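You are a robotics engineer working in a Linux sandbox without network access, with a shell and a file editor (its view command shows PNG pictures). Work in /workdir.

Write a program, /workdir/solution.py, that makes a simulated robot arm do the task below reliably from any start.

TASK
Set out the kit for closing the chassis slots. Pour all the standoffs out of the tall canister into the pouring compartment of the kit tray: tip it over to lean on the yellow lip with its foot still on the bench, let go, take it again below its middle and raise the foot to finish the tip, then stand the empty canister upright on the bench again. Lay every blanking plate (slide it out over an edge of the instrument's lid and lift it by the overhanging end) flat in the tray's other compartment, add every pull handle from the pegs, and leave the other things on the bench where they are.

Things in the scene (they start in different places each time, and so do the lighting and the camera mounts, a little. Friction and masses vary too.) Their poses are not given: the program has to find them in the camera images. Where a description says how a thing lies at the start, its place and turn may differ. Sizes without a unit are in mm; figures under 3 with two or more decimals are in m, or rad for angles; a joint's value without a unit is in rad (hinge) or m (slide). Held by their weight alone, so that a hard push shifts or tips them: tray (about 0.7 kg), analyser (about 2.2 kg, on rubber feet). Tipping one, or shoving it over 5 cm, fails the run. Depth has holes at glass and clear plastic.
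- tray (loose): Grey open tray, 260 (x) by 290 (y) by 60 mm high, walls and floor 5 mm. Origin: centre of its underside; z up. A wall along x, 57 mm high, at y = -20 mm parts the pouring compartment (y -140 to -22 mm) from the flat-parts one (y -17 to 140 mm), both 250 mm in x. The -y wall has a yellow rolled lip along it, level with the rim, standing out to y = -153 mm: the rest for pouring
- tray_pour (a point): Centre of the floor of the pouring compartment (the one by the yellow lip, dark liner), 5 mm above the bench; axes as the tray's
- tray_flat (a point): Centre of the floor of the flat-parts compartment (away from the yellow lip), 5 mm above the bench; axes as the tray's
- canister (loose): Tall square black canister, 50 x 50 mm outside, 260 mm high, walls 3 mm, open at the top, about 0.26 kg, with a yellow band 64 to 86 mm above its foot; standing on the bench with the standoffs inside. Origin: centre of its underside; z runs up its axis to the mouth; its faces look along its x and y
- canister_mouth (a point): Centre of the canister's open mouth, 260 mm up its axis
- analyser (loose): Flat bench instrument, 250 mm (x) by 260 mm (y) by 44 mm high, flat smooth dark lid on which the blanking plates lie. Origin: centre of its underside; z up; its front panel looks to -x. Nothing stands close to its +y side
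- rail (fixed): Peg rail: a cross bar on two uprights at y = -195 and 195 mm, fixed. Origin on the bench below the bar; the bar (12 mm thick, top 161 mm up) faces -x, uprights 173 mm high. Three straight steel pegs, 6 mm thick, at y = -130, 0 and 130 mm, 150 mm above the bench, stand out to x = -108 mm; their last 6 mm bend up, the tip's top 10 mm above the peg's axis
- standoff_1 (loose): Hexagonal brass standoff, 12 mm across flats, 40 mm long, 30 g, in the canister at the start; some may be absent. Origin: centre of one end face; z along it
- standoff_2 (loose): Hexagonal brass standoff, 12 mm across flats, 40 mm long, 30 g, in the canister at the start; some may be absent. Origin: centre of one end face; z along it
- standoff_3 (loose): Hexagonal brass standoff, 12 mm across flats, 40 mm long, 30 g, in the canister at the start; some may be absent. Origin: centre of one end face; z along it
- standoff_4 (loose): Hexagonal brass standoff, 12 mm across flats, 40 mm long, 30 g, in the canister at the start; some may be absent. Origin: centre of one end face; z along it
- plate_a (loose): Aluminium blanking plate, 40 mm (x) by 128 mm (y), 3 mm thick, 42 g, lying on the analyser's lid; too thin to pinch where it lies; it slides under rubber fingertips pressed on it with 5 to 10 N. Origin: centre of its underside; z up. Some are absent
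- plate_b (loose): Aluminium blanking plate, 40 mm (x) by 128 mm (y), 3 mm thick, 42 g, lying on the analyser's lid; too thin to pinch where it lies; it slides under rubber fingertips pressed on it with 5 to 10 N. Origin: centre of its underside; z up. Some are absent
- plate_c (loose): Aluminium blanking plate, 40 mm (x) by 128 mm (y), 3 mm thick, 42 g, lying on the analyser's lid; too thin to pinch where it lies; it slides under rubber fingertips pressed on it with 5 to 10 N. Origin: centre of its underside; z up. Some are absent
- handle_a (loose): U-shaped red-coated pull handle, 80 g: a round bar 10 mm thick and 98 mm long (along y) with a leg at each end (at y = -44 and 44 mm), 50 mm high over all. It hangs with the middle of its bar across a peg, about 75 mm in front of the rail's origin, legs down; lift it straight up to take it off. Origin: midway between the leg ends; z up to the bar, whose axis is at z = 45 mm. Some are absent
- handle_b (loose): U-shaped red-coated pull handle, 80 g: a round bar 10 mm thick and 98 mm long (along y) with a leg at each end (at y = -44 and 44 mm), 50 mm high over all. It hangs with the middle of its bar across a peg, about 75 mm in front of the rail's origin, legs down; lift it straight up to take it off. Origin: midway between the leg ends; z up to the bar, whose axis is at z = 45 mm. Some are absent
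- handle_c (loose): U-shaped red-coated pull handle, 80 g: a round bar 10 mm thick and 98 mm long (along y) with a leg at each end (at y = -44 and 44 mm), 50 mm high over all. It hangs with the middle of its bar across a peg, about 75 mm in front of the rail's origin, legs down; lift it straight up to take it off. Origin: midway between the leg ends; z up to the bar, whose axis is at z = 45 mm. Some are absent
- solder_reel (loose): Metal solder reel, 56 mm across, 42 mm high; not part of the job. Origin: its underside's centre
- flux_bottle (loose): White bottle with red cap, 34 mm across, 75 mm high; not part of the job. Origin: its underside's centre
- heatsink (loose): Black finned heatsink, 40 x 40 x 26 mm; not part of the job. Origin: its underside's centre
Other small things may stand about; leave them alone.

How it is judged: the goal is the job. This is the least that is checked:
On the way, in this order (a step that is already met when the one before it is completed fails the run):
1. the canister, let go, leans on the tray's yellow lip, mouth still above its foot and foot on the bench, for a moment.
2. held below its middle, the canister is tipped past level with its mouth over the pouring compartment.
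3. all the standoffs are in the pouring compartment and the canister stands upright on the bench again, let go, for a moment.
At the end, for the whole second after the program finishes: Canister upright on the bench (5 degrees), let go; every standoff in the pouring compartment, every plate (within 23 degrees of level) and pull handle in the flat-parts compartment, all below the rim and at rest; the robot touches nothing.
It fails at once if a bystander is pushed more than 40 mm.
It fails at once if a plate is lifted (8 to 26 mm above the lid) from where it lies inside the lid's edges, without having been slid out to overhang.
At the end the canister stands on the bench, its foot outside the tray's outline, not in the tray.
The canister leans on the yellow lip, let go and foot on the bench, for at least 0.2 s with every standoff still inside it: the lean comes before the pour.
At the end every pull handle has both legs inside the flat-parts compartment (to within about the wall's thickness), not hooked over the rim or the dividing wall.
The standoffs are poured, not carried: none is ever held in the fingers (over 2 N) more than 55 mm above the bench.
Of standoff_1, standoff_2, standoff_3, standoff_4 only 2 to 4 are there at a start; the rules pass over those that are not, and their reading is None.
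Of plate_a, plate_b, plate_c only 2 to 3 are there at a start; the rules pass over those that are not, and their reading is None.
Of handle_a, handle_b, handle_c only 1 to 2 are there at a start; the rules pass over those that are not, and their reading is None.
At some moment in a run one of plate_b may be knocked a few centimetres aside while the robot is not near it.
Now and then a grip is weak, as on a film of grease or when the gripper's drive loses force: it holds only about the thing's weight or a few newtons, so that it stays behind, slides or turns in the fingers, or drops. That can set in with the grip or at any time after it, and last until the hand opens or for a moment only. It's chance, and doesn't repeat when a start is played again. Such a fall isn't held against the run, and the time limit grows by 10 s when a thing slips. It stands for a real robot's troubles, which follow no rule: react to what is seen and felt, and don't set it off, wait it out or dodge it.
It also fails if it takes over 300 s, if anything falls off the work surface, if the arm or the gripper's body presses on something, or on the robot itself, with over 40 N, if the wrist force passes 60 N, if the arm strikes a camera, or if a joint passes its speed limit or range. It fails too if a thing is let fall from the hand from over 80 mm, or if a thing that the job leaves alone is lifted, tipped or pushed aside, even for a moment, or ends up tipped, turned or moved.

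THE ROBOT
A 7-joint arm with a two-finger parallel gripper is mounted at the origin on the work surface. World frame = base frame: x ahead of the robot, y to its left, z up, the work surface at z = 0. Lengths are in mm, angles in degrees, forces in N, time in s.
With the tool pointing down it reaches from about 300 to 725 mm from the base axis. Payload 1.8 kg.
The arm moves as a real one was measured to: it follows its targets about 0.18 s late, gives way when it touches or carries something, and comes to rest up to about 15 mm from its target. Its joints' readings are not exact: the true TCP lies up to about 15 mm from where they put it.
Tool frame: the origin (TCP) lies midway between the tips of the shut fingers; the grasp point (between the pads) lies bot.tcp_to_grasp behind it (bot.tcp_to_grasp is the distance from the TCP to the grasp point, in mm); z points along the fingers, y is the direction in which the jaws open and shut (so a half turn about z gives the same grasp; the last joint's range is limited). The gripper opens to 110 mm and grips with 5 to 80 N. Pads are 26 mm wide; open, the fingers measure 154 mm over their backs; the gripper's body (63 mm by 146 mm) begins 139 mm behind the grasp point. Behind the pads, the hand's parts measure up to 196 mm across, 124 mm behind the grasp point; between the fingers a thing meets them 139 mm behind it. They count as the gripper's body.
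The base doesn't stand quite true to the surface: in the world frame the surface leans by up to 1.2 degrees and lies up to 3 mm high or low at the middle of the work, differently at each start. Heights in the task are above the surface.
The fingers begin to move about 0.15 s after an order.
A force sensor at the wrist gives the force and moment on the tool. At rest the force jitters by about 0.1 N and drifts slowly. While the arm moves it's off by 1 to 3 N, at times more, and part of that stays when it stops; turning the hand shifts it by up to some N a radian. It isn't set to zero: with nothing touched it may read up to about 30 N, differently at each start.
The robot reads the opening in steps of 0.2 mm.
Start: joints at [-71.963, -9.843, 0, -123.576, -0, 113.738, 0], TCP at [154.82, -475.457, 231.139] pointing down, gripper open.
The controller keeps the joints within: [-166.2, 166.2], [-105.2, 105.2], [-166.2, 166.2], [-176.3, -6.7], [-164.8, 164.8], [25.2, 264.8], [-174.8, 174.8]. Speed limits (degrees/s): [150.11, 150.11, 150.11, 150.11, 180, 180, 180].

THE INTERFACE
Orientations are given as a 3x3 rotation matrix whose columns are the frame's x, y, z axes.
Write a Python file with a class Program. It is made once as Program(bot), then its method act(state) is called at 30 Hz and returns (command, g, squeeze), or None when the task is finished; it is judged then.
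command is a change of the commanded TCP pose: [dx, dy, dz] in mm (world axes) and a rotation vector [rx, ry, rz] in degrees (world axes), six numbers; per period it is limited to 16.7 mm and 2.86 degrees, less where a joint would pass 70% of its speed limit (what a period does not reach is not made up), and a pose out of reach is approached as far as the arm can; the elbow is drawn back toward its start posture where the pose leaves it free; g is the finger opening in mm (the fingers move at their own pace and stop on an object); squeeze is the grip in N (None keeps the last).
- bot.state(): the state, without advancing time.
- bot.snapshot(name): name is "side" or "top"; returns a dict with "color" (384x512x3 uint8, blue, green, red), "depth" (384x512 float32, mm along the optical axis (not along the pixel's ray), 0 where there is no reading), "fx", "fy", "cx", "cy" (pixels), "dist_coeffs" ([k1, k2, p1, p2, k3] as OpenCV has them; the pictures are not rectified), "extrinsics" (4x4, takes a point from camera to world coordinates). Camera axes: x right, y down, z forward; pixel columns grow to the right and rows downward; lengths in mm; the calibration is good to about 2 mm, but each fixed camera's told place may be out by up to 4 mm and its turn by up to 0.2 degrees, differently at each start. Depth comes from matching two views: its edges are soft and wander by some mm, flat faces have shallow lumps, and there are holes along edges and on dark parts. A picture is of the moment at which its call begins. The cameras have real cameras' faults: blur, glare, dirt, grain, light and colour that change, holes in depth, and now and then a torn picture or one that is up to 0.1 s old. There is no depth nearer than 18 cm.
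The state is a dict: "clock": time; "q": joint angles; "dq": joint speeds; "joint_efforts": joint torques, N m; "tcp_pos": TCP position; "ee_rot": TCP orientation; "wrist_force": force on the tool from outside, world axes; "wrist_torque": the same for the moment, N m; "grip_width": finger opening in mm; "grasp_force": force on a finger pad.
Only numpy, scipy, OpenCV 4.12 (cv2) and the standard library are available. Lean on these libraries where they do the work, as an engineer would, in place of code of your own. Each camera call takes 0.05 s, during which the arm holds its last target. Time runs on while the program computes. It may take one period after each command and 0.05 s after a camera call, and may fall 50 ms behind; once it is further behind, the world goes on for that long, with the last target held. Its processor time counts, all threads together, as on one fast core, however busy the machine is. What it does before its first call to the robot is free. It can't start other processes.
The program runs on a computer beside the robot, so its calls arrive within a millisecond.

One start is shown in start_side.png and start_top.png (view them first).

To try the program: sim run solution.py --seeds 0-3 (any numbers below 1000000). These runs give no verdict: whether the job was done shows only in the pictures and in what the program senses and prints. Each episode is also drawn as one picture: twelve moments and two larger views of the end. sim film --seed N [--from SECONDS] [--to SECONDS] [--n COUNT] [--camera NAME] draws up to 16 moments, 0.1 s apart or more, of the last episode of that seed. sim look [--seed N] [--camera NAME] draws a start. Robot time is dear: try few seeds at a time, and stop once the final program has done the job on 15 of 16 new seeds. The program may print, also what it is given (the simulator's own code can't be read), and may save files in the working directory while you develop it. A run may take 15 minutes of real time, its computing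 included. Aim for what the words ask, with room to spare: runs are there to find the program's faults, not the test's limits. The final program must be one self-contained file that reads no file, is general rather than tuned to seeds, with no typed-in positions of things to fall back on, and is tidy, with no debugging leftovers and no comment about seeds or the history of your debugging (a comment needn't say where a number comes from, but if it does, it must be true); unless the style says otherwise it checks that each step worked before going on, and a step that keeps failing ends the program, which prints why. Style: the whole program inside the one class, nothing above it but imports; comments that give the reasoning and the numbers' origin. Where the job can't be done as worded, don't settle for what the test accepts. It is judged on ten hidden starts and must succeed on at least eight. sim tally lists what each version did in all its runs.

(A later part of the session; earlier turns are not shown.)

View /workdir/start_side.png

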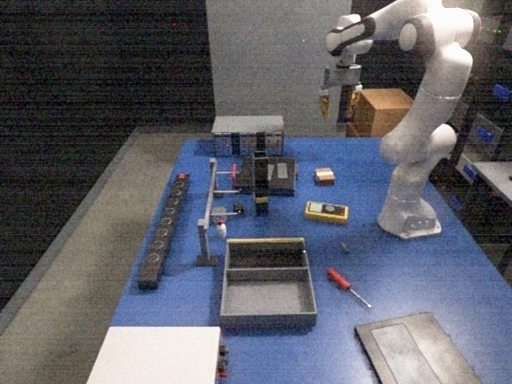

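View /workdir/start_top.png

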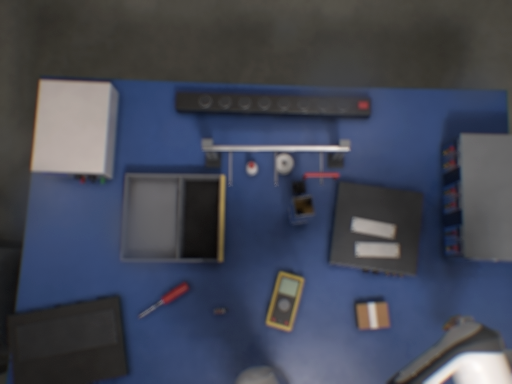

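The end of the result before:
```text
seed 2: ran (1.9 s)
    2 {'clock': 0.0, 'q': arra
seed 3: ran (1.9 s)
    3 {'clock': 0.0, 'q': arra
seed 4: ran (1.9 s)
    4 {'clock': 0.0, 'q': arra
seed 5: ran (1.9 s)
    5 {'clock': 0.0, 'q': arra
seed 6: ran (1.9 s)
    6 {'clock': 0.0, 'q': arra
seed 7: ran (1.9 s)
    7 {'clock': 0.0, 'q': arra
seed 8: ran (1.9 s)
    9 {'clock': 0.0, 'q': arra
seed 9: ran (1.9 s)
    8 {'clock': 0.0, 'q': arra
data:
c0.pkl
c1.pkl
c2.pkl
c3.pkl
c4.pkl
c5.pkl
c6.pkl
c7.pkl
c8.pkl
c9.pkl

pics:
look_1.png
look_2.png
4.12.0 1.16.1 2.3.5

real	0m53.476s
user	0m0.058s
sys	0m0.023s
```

```bash
cd /workdir; mkdir -p v; cat > viz.py <<'E'
import numpy as np,cv2,pickle
def load(n): return pickle.load(open(f'data/c{n}.pkl','rb'))
def K(s): return np.array([[s['fx'],0,s['cx']],[0,s['fy'],s['cy']],[0,0,1]])
def cloud(s,depth):
    u,v=np.meshgrid(np.arange(512.),np.arange(384.))
    r=cv2.undistortPoints(np.stack([u,v],-1).reshape(-1,1,2),K(s),s['dist_coeffs']).reshape(384,512,2)
    P=np.dstack([r,np.ones((384,512))])*depth[...,None]
    E=s['extrinsics']; return P@E[:3,:3].T+E[:3,3]
def avg(L):
    c=np.median([s['color'] for s in L],0).astype(np.uint8)
    D=np.array([s['depth'] for s in L]); n=(D>0).sum(0)
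    return c,D.sum(0)/np.maximum(n,1)
if __name__=='__main__':
  for grp in range(2):
    rows=[]
    for n in range(grp*5,grp*5+5):
        d=load(n); c,D=avg(d['top']); P=cloud(d['top'][0],D)
        h=cv2.applyColorMap(np.clip((P[...,2]+20)*1.6,0,255).astype(np.uint8),cv2.COLORMAP_TURBO); h[D==0]=0
        rows.append(cv2.resize(np.hstack([c[110:310,80:460],h[110:310,80:460]]),None,fx=2,fy=2,interpolation=cv2.INTER_CUBIC))
    cv2.imwrite(f'v/g{grp}.png',np.vstack(rows))
E
python3 viz.py
```

View /workdir/v/g0.png

View /workdir/v/g1.png

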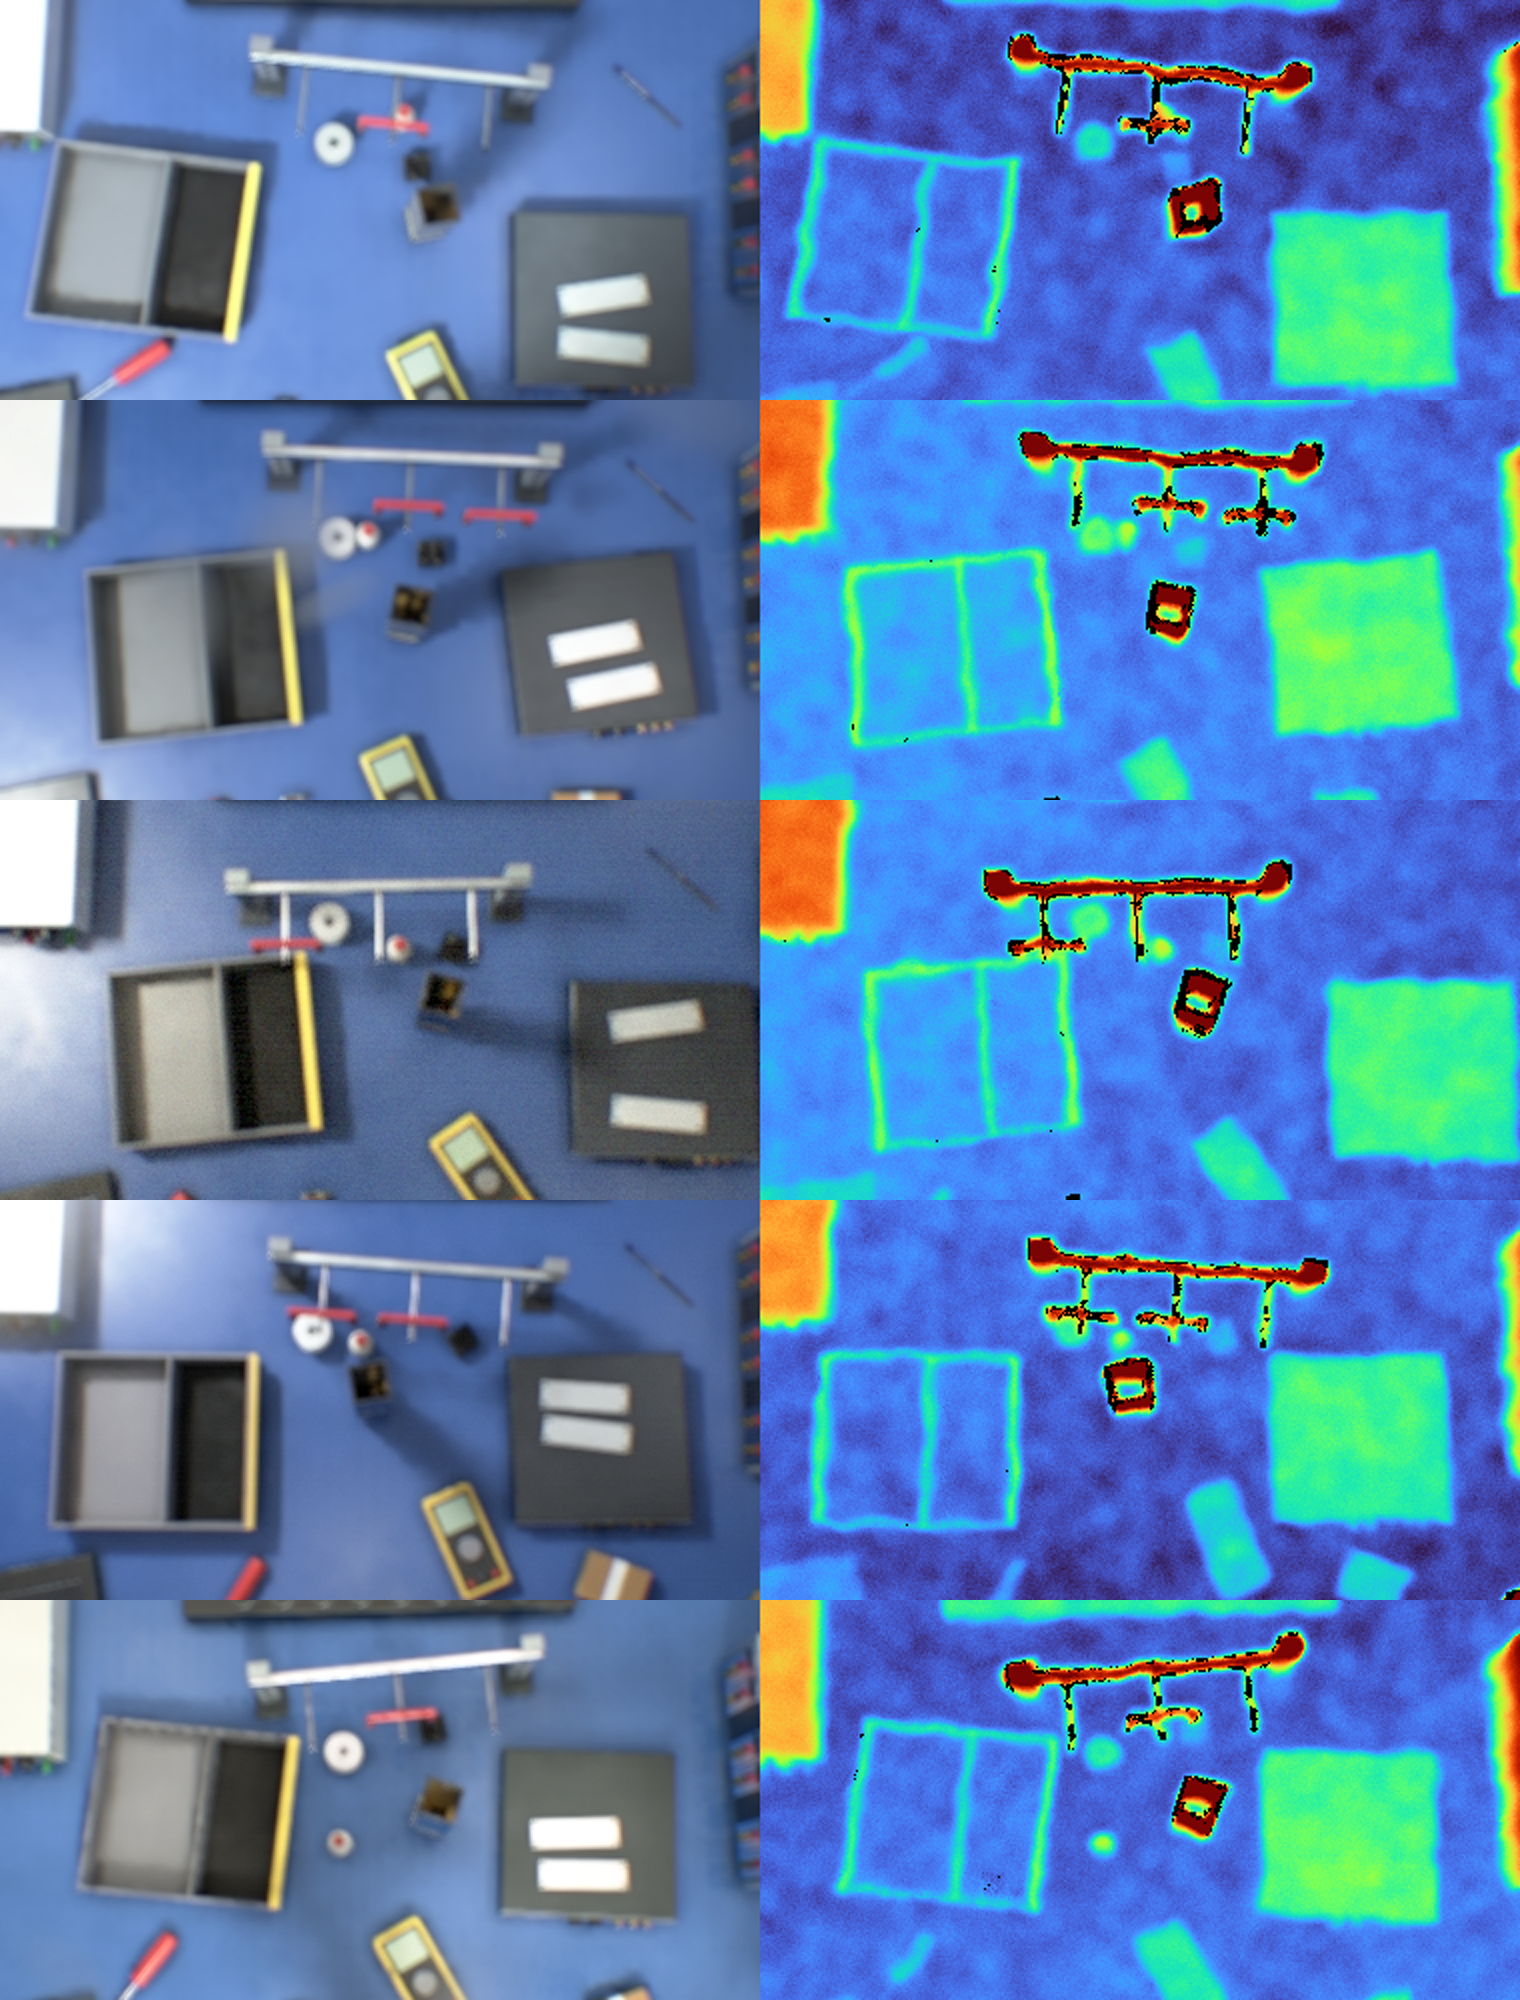

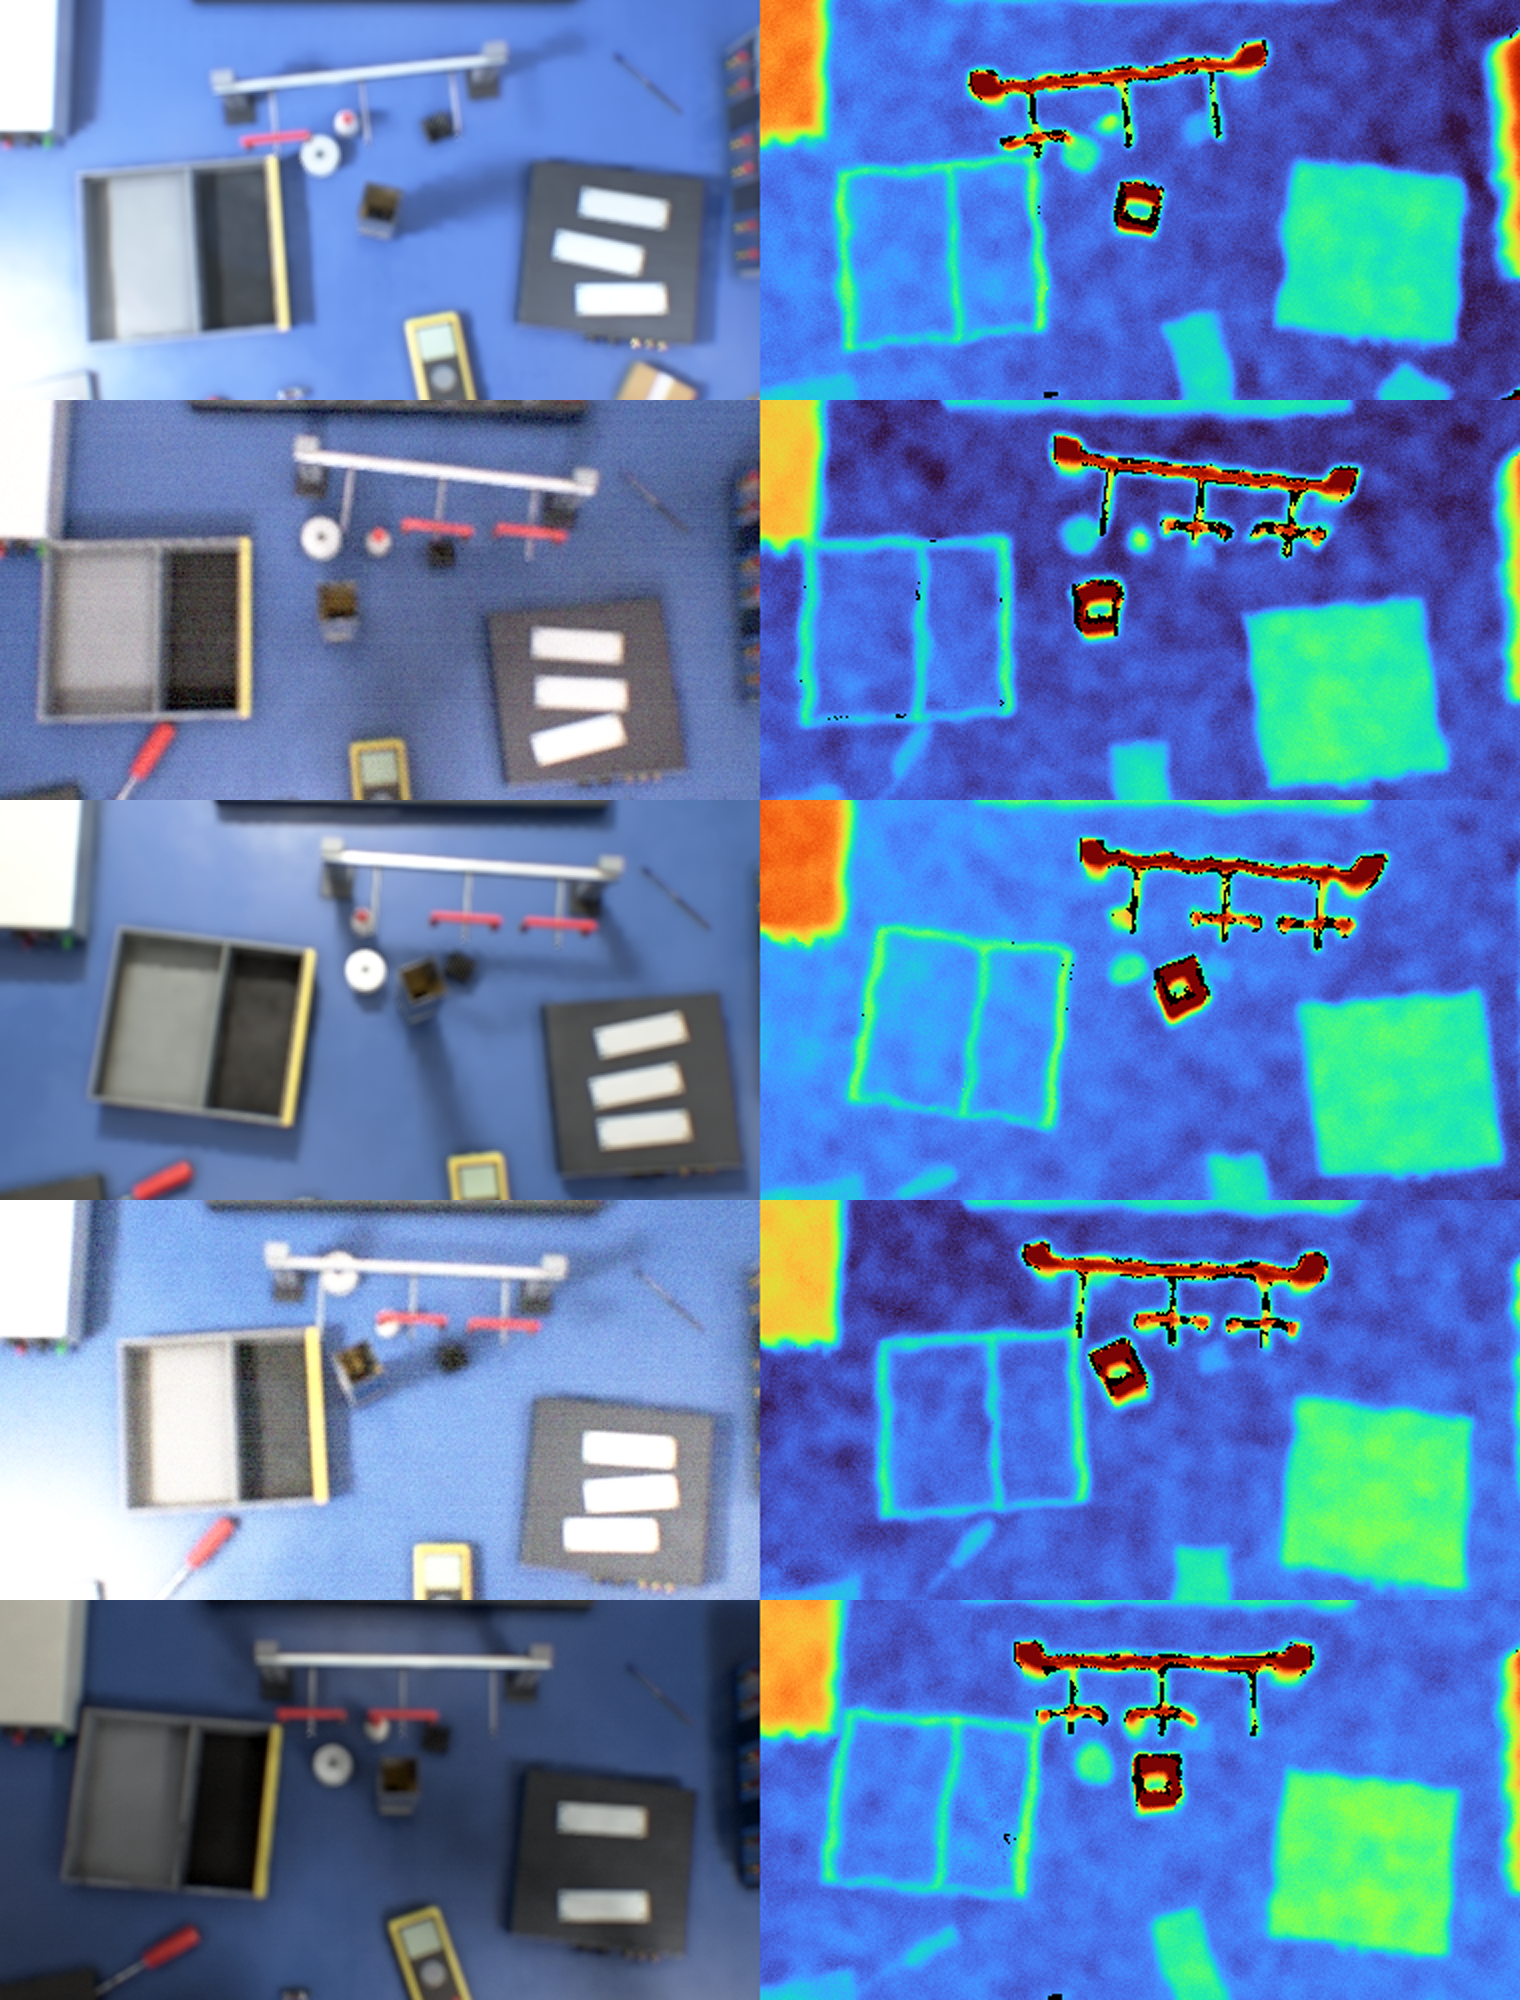

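```bash
cd /workdir; cat > v2.py <<'E'
from viz import *
def proj(s,P):
    E=s['extrinsics']; Q=(P-E[:3,3])@E[:3,:3]; x=Q[...,:2]/Q[...,2:]; r=(x**2).sum(-1,keepdims=True); k=s['dist_coeffs']
    x=x*(1+k[0]*r+k[1]*r*r); return x*[s['fx'],s['fy']]+[s['cx'],s['cy']]
rows=[]
for n in (0,4,8,9):
    d=load(n); c,D=avg(d['side']); P=cloud(d['side'][0],D)
    h=cv2.applyColorMap(np.clip((P[...,2]+20)*1.6,0,255).astype(np.uint8),cv2.COLORMAP_TURBO); h[D==0]=0
    rows.append(cv2.resize(np.hstack([c[135:360,170:380],h[135:360,170:380]]),None,fx=2.2,fy=2.2,interpolation=cv2.INTER_CUBIC))
cv2.imwrite('v/s.png',np.vstack([np.hstack(rows[:2]),np.hstack(rows[2:])]))
o=[]
for n in (4,8):
    d=load(n); c,D=avg(d['top'])
    Y,X=np.meshgrid(np.arange(650,-650,-1.),np.arange(850,150,-1.))
    uv=proj(d['top'][0],np.dstack([X,Y,X*0+44])).astype(np.float32)
    im=cv2.remap(c,uv[...,0],uv[...,1],cv2.INTER_CUBIC)
    for x in range(200,850,100): cv2.line(im,(0,850-x),(1300,850-x),(0,255,0)); cv2.putText(im,str(x),(0,850-x),0,.5,(0,0,255))
    for y in range(-600,650,100): cv2.line(im,(650-y,0),(650-y,700),(0,255,0)); cv2.putText(im,str(y),(650-y,12),0,.5,(0,0,255))
    o.append(im)
cv2.imwrite('v/o.png',np.vstack(o))
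E
python3 v2.py
```

View /workdir/v/s.png

View /workdir/v/o.png

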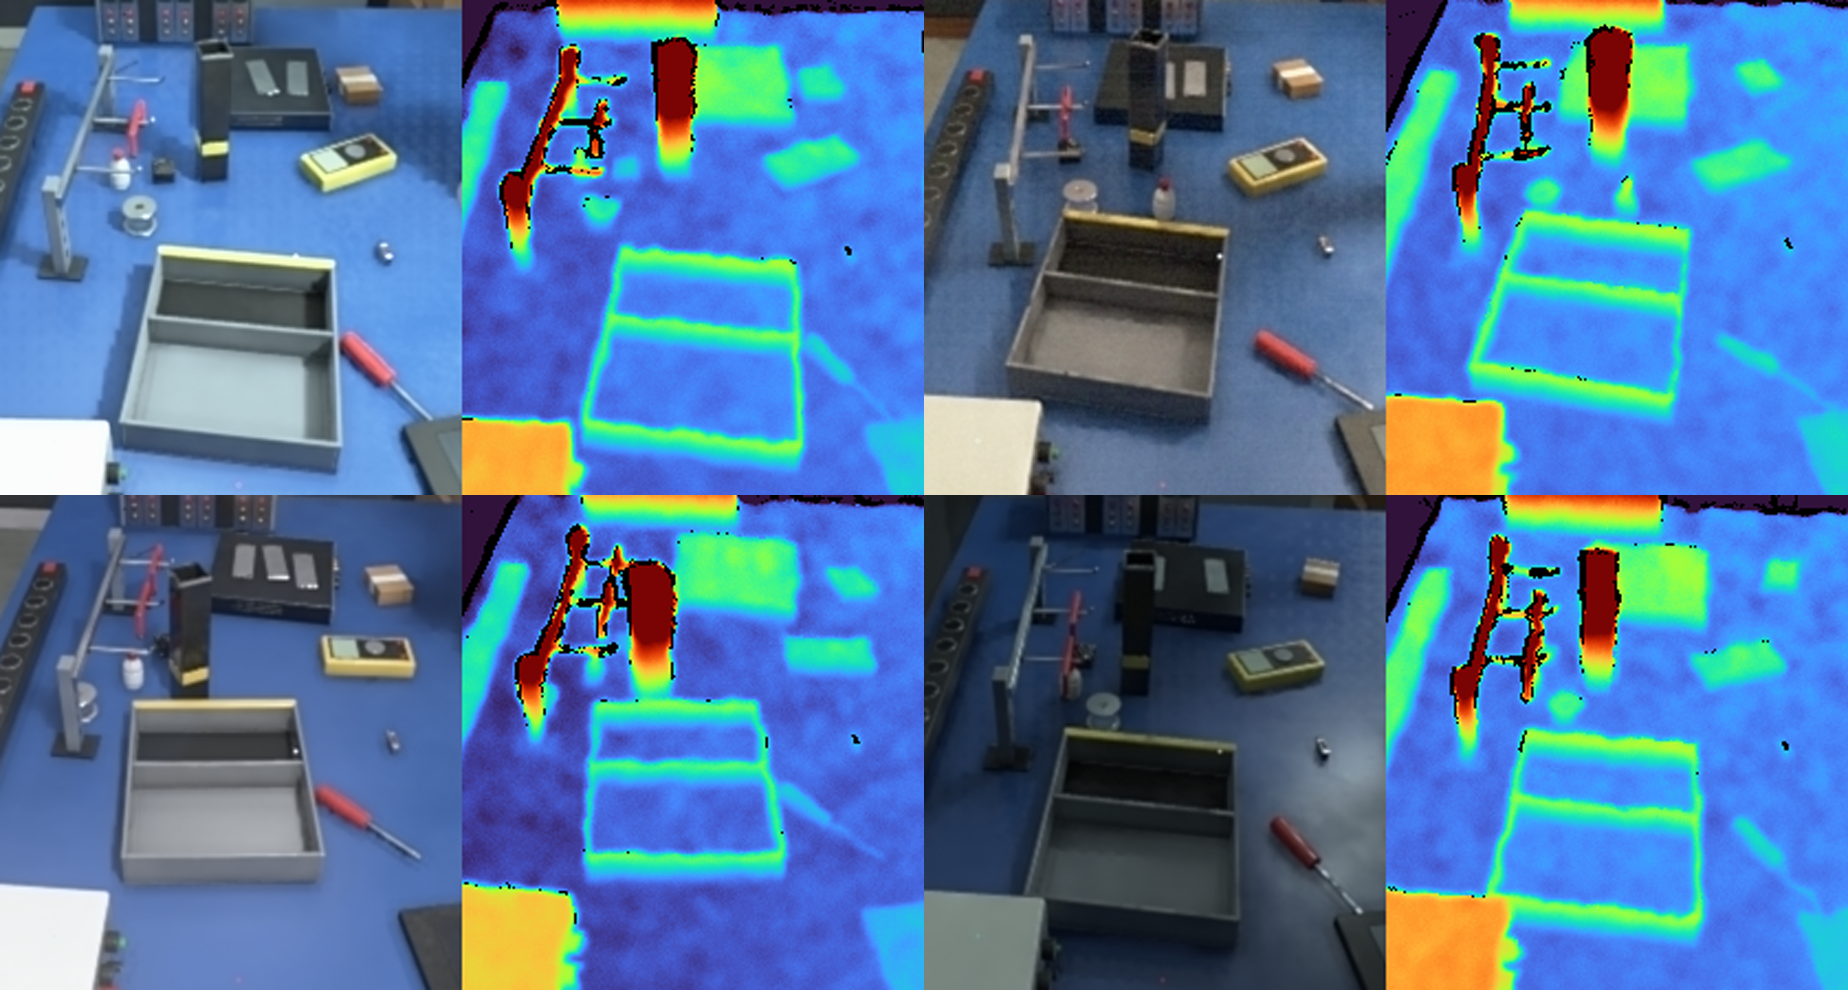

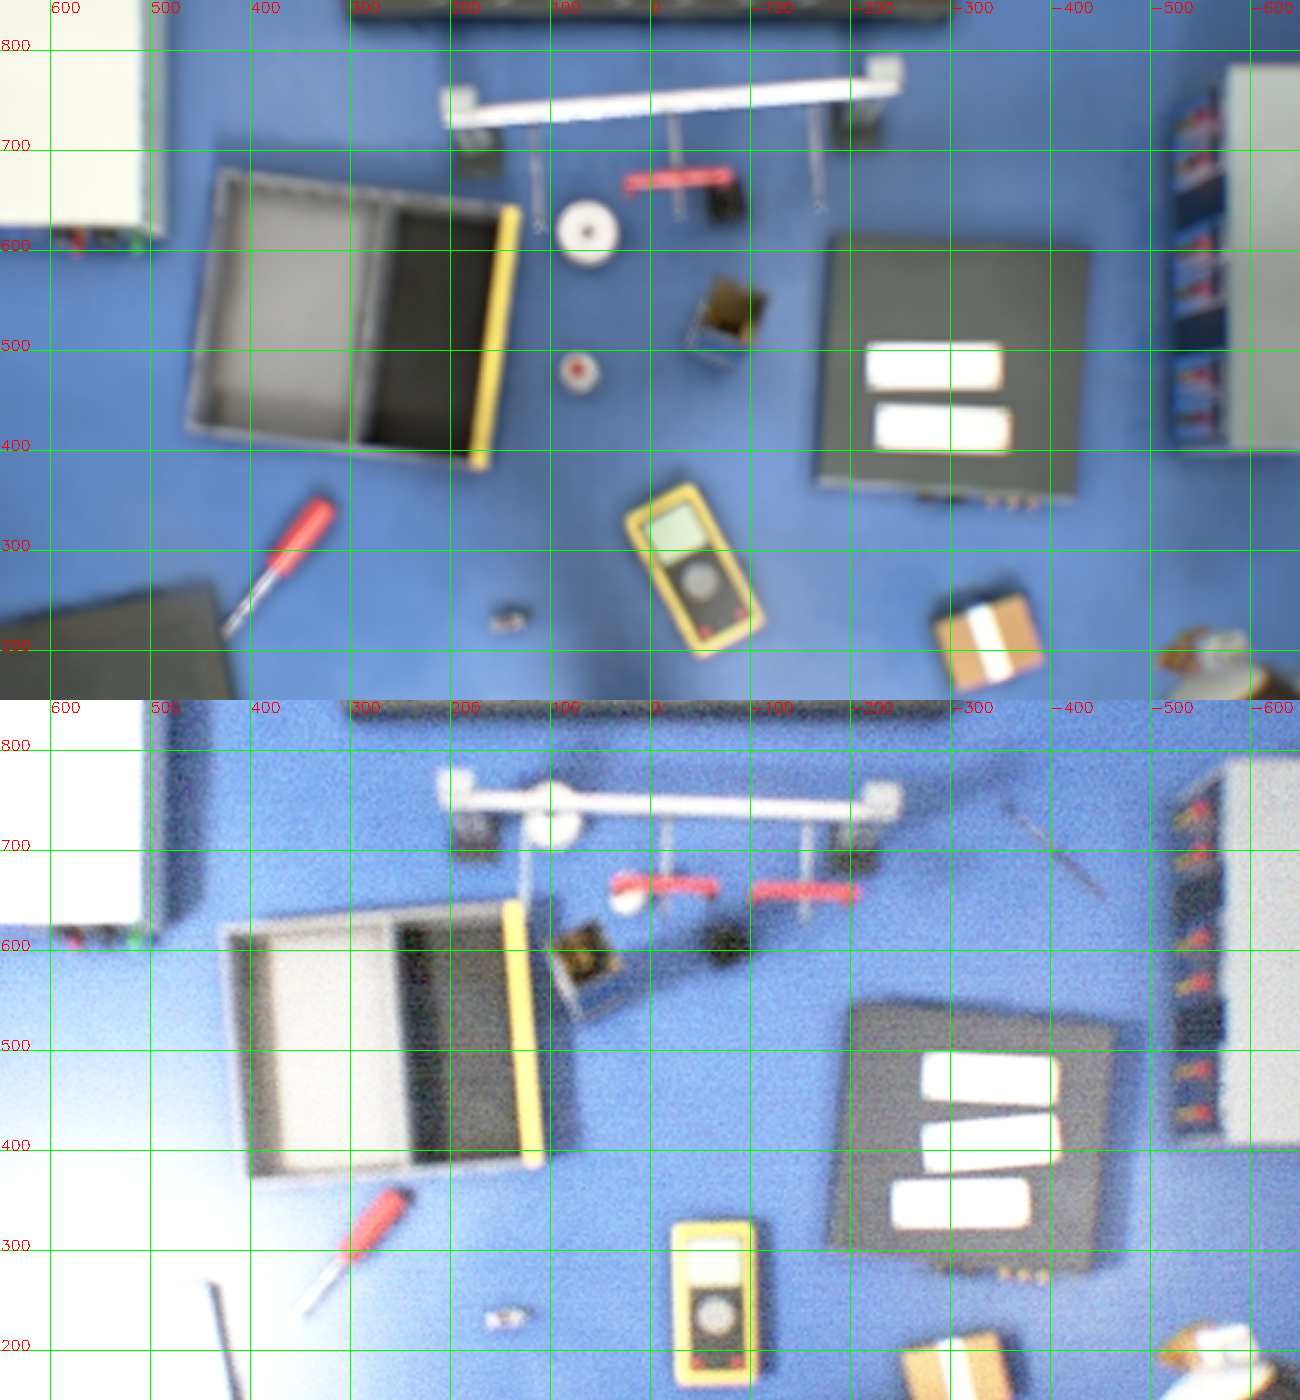

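```bash
cd /workdir; cat > kin.py <<'E'
import numpy as np
from scipy.spatial.transform import Rotation as Rot
DH=[(0,333,0),(0,0,-90),(0,316,90),(82.5,0,90),(-82.5,384,-90),(0,0,90),(88,0,90)]
def frames(q):
    T=np.eye(4);F=[]
    for (a,d,al),t in zip(DH,np.radians(q)):
        ca,sa=np.cos(np.radians(al)),np.sin(np.radians(al));c,s=np.cos(t),np.sin(t)
        T=T@np.array([[c,-s,0,a],[s*ca,c*ca,-sa,-sa*d],[s*sa,c*sa,ca,ca*d],[0,0,0,1]]);F.append(T)
    return F
if __name__=='__main__':
    import pickle
    s=pickle.load(open('data/c0.pkl','rb'))['state']
    T=frames(s['q'])[-1]; print(T[:3,:3].T@(s['tcp_pos']-T[:3,3]), T[:3,:3].T@s['ee_rot'])
E
python3 kin.py
cat > exp1.py <<'E'
import numpy as np, pickle, os
from scipy.spatial.transform import Rotation as Rot
def tool(yaw,tilt=0):
    R=np.array([[0,1,0],[1,0,0],[0,0,-1.]])
    R=np.array([[0,-1,0],[-1,0,0],[0,0,-1.]])
    return Rot.from_euler('z',yaw,degrees=True).as_matrix()@Rot.from_euler('x',tilt,degrees=True).as_matrix()@R
class Program:
    def __init__(s, bot):
        s.bot=bot; s.st=bot.state(); s.p=s.st['tcp_pos'].copy(); s.R=s.st['ee_rot'].copy(); s.g=110; s.log=[]; s.shots=[]; s.gen=s.run()
    def act(s,st):
        s.st=st; s.log.append((st,s.p.copy(),s.R.copy()))
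        return next(s.gen,None)
    def to(s,p,R):
        c=np.r_[p-s.p,Rot.from_matrix(R@s.R.T).as_rotvec(degrees=True)]; s.p=np.array(p,float); s.R=R
        return c,s.g,20
    def move(s,p,R,v=250,w=50):
        p=np.array(p,float);p0,R0=s.p.copy(),s.R.copy(); rv=Rot.from_matrix(R@R0.T).as_rotvec()
        n=int(30*1.5*max(np.linalg.norm(p-p0)/v,np.degrees(np.linalg.norm(rv))/w,.2))
        for i in range(1,n+1):
            u=i/n;u=u*u*(3-2*u); yield s.to(p0+u*(p-p0),Rot.from_rotvec(u*rv).as_matrix()@R0)
    def wait(s,t):
        for i in range(int(t*30)): yield s.to(s.p,s.R)
    def shot(s):
        yield from s.wait(.8)
        s.shots.append(dict(state=s.bot.state(),top=[s.bot.snapshot('top') for i in range(3)],side=[s.bot.snapshot('side') for i in range(3)]))
        st=s.st; print(round(st['clock'],1),s.p,(st['tcp_pos']-s.p).round(1),Rot.from_matrix(st['ee_rot']@s.R.T).as_rotvec(degrees=True).round(2),st['q'].round(),st['wrist_force'].round(1))
    def touch(s):
        f0=s.st['wrist_force'].copy()
        for i in range(300):
            yield s.to(s.p-[0,0,.7],s.R)
            if s.st['wrist_force'][2]-f0[2]>12: break
        yield from s.shot()
    def run(s):
        yield from s.shot()
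        yield from s.move([300,-400,330],tool(0))
        s.g=0
        yield from s.move([430,-250,150],tool(0)); yield from s.shot()
        yield from s.move([430,-250,80],tool(0)); yield from s.wait(.5); yield from s.touch()
        yield from s.move([430,-250,330],tool(0))
        s.g=60
        yield from s.move([430,0,330],tool(0)); yield from s.shot()
        yield from s.move([450,0,330],tool(0,45)); yield from s.shot()
        yield from s.move([450,50,330],tool(0,-55)); yield from s.shot()
        yield from s.move([480,340,330],tool(0))
        yield from s.move([480,340,130],tool(0)); yield from s.shot()
        s.g=0
        yield from s.move([480,340,40],tool(0)); yield from s.wait(.5); yield from s.touch()
        yield from s.move([480,340,330],tool(0));  yield from s.shot()
        n=len(os.listdir('data'))
        pickle.dump((s.log,s.shots),open(f'data/e{n}.pkl','wb')); print(n)
E
time sim run exp1.py --seeds 0-1; ls pics data
```

```text
[-8.88098803e-15 -7.87703835e-13  3.48300000e+02] [[ 1.00000000e+00  1.20497198e-16 -1.24181371e-16]
 [-1.13850271e-16  1.00000000e+00 -1.77469054e-15]
 [ 1.39496313e-16  1.77551270e-15  1.00000000e+00]]
seed 0: stopped at 32.10 s: the program stopped with an error, or used up its computing time (32.1 s)
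  peaks (forces smoothed over 0.04 s; joint_speed as a share of its limit): {'wrist_N': 15.59, 'joint_speed': 0.25}
  printed:
    Traceback (most recent call last):
      File "/workdir/exp1.py", line 12, in act
        return next(s.gen,None)
      File "/workdir/exp1.py", line 50, in run
        pickle.dump((s.log,s.shots),open(f'data/e{n}.pkl','wb')); print(n)
        ~~~~~~~~~~~^^^^^^^^^^^^^^^^^^^^^^^^^^^^^^^^^^^^^^^^^^^^^
    OSError: [Errno 27] File too large
    0.8 [ 154.94589968 -475.83926738  232.10535954] [-0. -0. -0.] [ 0. -0. -0.] [ -72.  -10.   -0. -124.    0.  114.   -0.] [  9.3  18.5 -30.8]
    4.6 [ 430. -250.  150.] [-1.   1.5  3. ] [0.57 0.23 0.75] [ -44.   -6.   14. -131.    2.  125.   57.] [ 10.3  18.4 -30.9]
    9.2 [ 430.  -250.    26.8] [ 1.6  3.2 18. ] [ 0.79 -0.28  0.45] [ -34.    4.    4. -137.    1.  141.   59.] [  5.9  21.  -16.4]
    13.6 [430.   0. 330.] [ 5.8 -0.9  0.9] [0.16 0.17 0.79] [ -14.  -23.   11. -121.    4.   98.   85.] [ 10.   18.3 -31. ]
    16.0 [450.   0. 330.] [-4.3 -1.5 -7. ] [-1.54  1.1  -0.95] [ -14.   -9.  -14. -118.   36.   87.   59.] [ 10.4  17.8 -29.1]
    20.1 [450.  50. 330.] [-3.6 -0.6 -6.3] [1.29 0.7  0.4 ] [  17.    3.   22. -110.  -41.   76.  131.] [ 10.1  16.9 -33. ]
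    24.1 [480. 340. 130.] [ 1.6 -2.5 -1.8] [-0.85  0.28 -0.98] [  30.   11.    6. -114.   -2.  124.  127.] [ 10.4  18.2 -31. ]
    28.7 [480.  340.  -10.4] [ 1.  -2.4 22.4] [-0.78  0.   -0.79] [  34.   21.    2. -118.   -2.  139.  127.] [  7.   16.3 -17.5]
    31.8 [480. 340. 330.] [ 0.8 -6.3 -2.9] [-0.66 -1.06 -1.39] [ 34.   4.   1. -94.  -1.  98. 127.] [ 10.4  18.2 -30.9]
seed 1: stopped at 32.40 s: the program stopped with an error, or used up its computing time (32.4 s)
  peaks (forces smoothed over 0.04 s; joint_speed as a share of its limit): {'wrist_N': 14.88, 'joint_speed': 0.25}
  printed:
    Traceback (most recent call last):
      File "/workdir/exp1.py", line 12, in act
        return next(s.gen,None)
      File "/workdir/exp1.py", line 50, in run
        pickle.dump((s.log,s.shots),open(f'data/e{n}.pkl','wb')); print(n)
        ~~~~~~~~~~~^^^^^^^^^^^^^^^^^^^^^^^^^^^^^^^^^^^^^^^^^^^^^
    OSError: [Errno 27] File too large
    0.8 [ 154.94592262 -475.84008045  232.1068509 ] [-0. -0.  0.] [-0. -0. -0.] [ -72.  -10.   -0. -124.    0.  114.   -0.] [  2.9 -17.3  -7.9]
    4.6 [ 430. -250.  150.] [-1.   1.5  3. ] [0.57 0.23 0.75] [ -44.   -6.   14. -131.    2.  125.   57.] [  2.6 -17.6  -8.1]
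    9.2 [ 430.  -250.    26.8] [ 1.2  3.5 20.5] [ 0.91 -0.09  0.46] [ -34.    4.    4. -137.    1.  141.   59.] [ -1.5 -15.2   6.1]
    13.6 [430.   0. 330.] [ 5.8 -0.9  0.9] [0.17 0.17 0.79] [ -14.  -23.   11. -121.    4.   98.   85.] [  2.5 -17.8  -7.8]
    16.0 [450.   0. 330.] [-4.3 -1.5 -7. ] [-1.54  1.1  -0.95] [ -14.   -9.  -14. -118.   36.   87.   59.] [  2.2 -18.2  -9.9]
    20.1 [450.  50. 330.] [-3.6 -0.6 -6.3] [1.29 0.7  0.4 ] [  17.    3.   22. -110.  -41.   76.  131.] [  2.3 -15.7  -7.3]
    24.1 [480. 340. 130.] [ 1.6 -2.5 -1.8] [-0.85  0.28 -0.98] [  30.   11.    6. -114.   -2.  124.  127.] [  2.3 -17.6  -7.8]
    28.9 [480. 340. -16.] [ 1.2 -2.1 22.7] [-0.75 -0.03 -0.77] [  34.   22.    2. -119.   -2.  140.  127.] [ -0.8 -19.5   5.8]
    32.1 [480. 340. 330.] [ 0.8 -6.2 -2.9] [-0.66 -1.06 -1.38] [ 34.   4.   1. -94.  -1.  98. 127.] [  2.2 -17.6  -8.1]
seed 0 drawn, picture: /workdir/pics/film_12_0.png
seed 1 drawn, picture: /workdir/pics/film_12_1.png
2 run
data:
c0.pkl
c1.pkl
c2.pkl
c3.pkl
c4.pkl
c5.pkl
c6.pkl
c7.pkl
c8.pkl
c9.pkl
e10.pkl
e11.pkl

pics:
film_12_0.png
film_12_1.png
look_1.png
look_2.png

real	2m13.716s
user	0m0.033s
sys	0m0.017s
```

```bash
cd /workdir; ls -la data; df -h . | tail -1
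```

View /workdir/pics/film_12_0.png

```text
total 292440
drwxr-xr-x 2 agent agent     4096 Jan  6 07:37 .
drwxr-xr-x 5 agent agent     4096 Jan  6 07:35 ..
-rw-r--r-- 1 agent agent 16520578 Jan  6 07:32 c0.pkl
-rw-r--r-- 1 agent agent 16520578 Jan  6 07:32 c1.pkl
-rw-r--r-- 1 agent agent 16520578 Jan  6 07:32 c2.pkl
-rw-r--r-- 1 agent agent 16520578 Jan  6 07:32 c3.pkl
-rw-r--r-- 1 agent agent 16520578 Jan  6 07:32 c4.pkl
-rw-r--r-- 1 agent agent 16520578 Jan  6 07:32 c5.pkl
-rw-r--r-- 1 agent agent 16520578 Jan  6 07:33 c6.pkl
-rw-r--r-- 1 agent agent 16520578 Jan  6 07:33 c7.pkl
-rw-r--r-- 1 agent agent 16520578 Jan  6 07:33 c8.pkl
-rw-r--r-- 1 agent agent 16520578 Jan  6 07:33 c9.pkl
-rw-r--r-- 1 agent agent 67108864 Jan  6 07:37 e10.pkl
-rw-r--r-- 1 agent agent 67108864 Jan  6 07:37 e11.pkl
/dev/vda        252G  2.2G   79G   3% /
```

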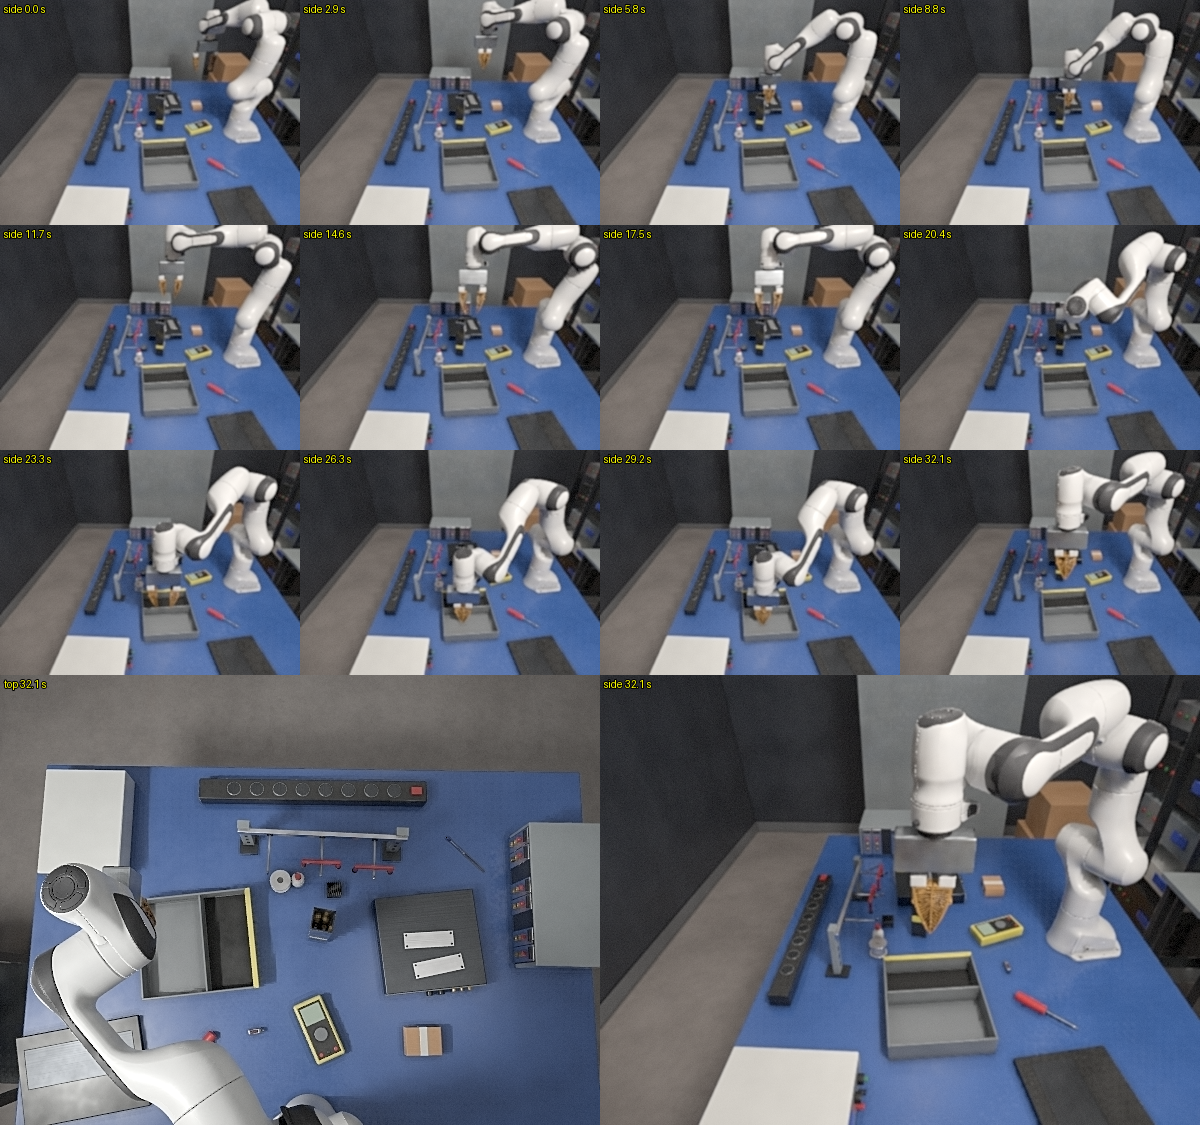

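```bash
cd /workdir; cat > v3.py <<'E'
from viz import *
import pickle
def proj(s,P):
    E=s['extrinsics']; Q=(P-E[:3,3])@E[:3,:3]; x=Q[...,:2]/Q[...,2:]; r=(x**2).sum(-1,keepdims=True); k=s['dist_coeffs']
    x=x*(1+k[0]*r+k[1]*r*r); return x*[s['fx'],s['fy']]+[s['cx'],s['cy']]
def salv(n):
    u=pickle._Unpickler(open(f'data/e{n}.pkl','rb'))
    try: u.load()
    except Exception as e: pass
    V=list(u.memo.values())
    log=[v for v in V if isinstance(v,tuple) and len(v)==3 and isinstance(v[0],dict)]
    shots=[v for v in V if isinstance(v,dict) and 'side' in v]
    return log,shots
if __name__=='__main__':
  rows=[]
  for n in (10,11):
    log,shots=salv(n); print(len(log),len(shots))
    for cam in('side','top'):
      row=[]
      for sh in shots:
        c,D=avg(sh[cam]); st=sh['state']; s=sh[cam][0]
        uv=proj(s,st['tcp_pos']); k=4
        M=np.array([[k,0,110-k*uv[0]],[0,k,220-k*uv[1]]]); im=cv2.warpAffine(c,M,(230,330),flags=cv2.INTER_CUBIC)
        for sg in(-1,1):
            for z in (0,-50,-100):
                p=proj(s,st['tcp_pos']+st['ee_rot']@[0,sg*st['grip_width']/2,z]); cv2.circle(im,tuple(int(round(v)) for v in M@np.r_[p,1]),2,(0,255,0),-1)
        row.append(im)
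      rows.append(np.hstack(row))
  cv2.imwrite('v/f.png',np.vstack(rows))
E
python3 v3.py
```

View /workdir/v/f.png

```text
883 8
892 8
```

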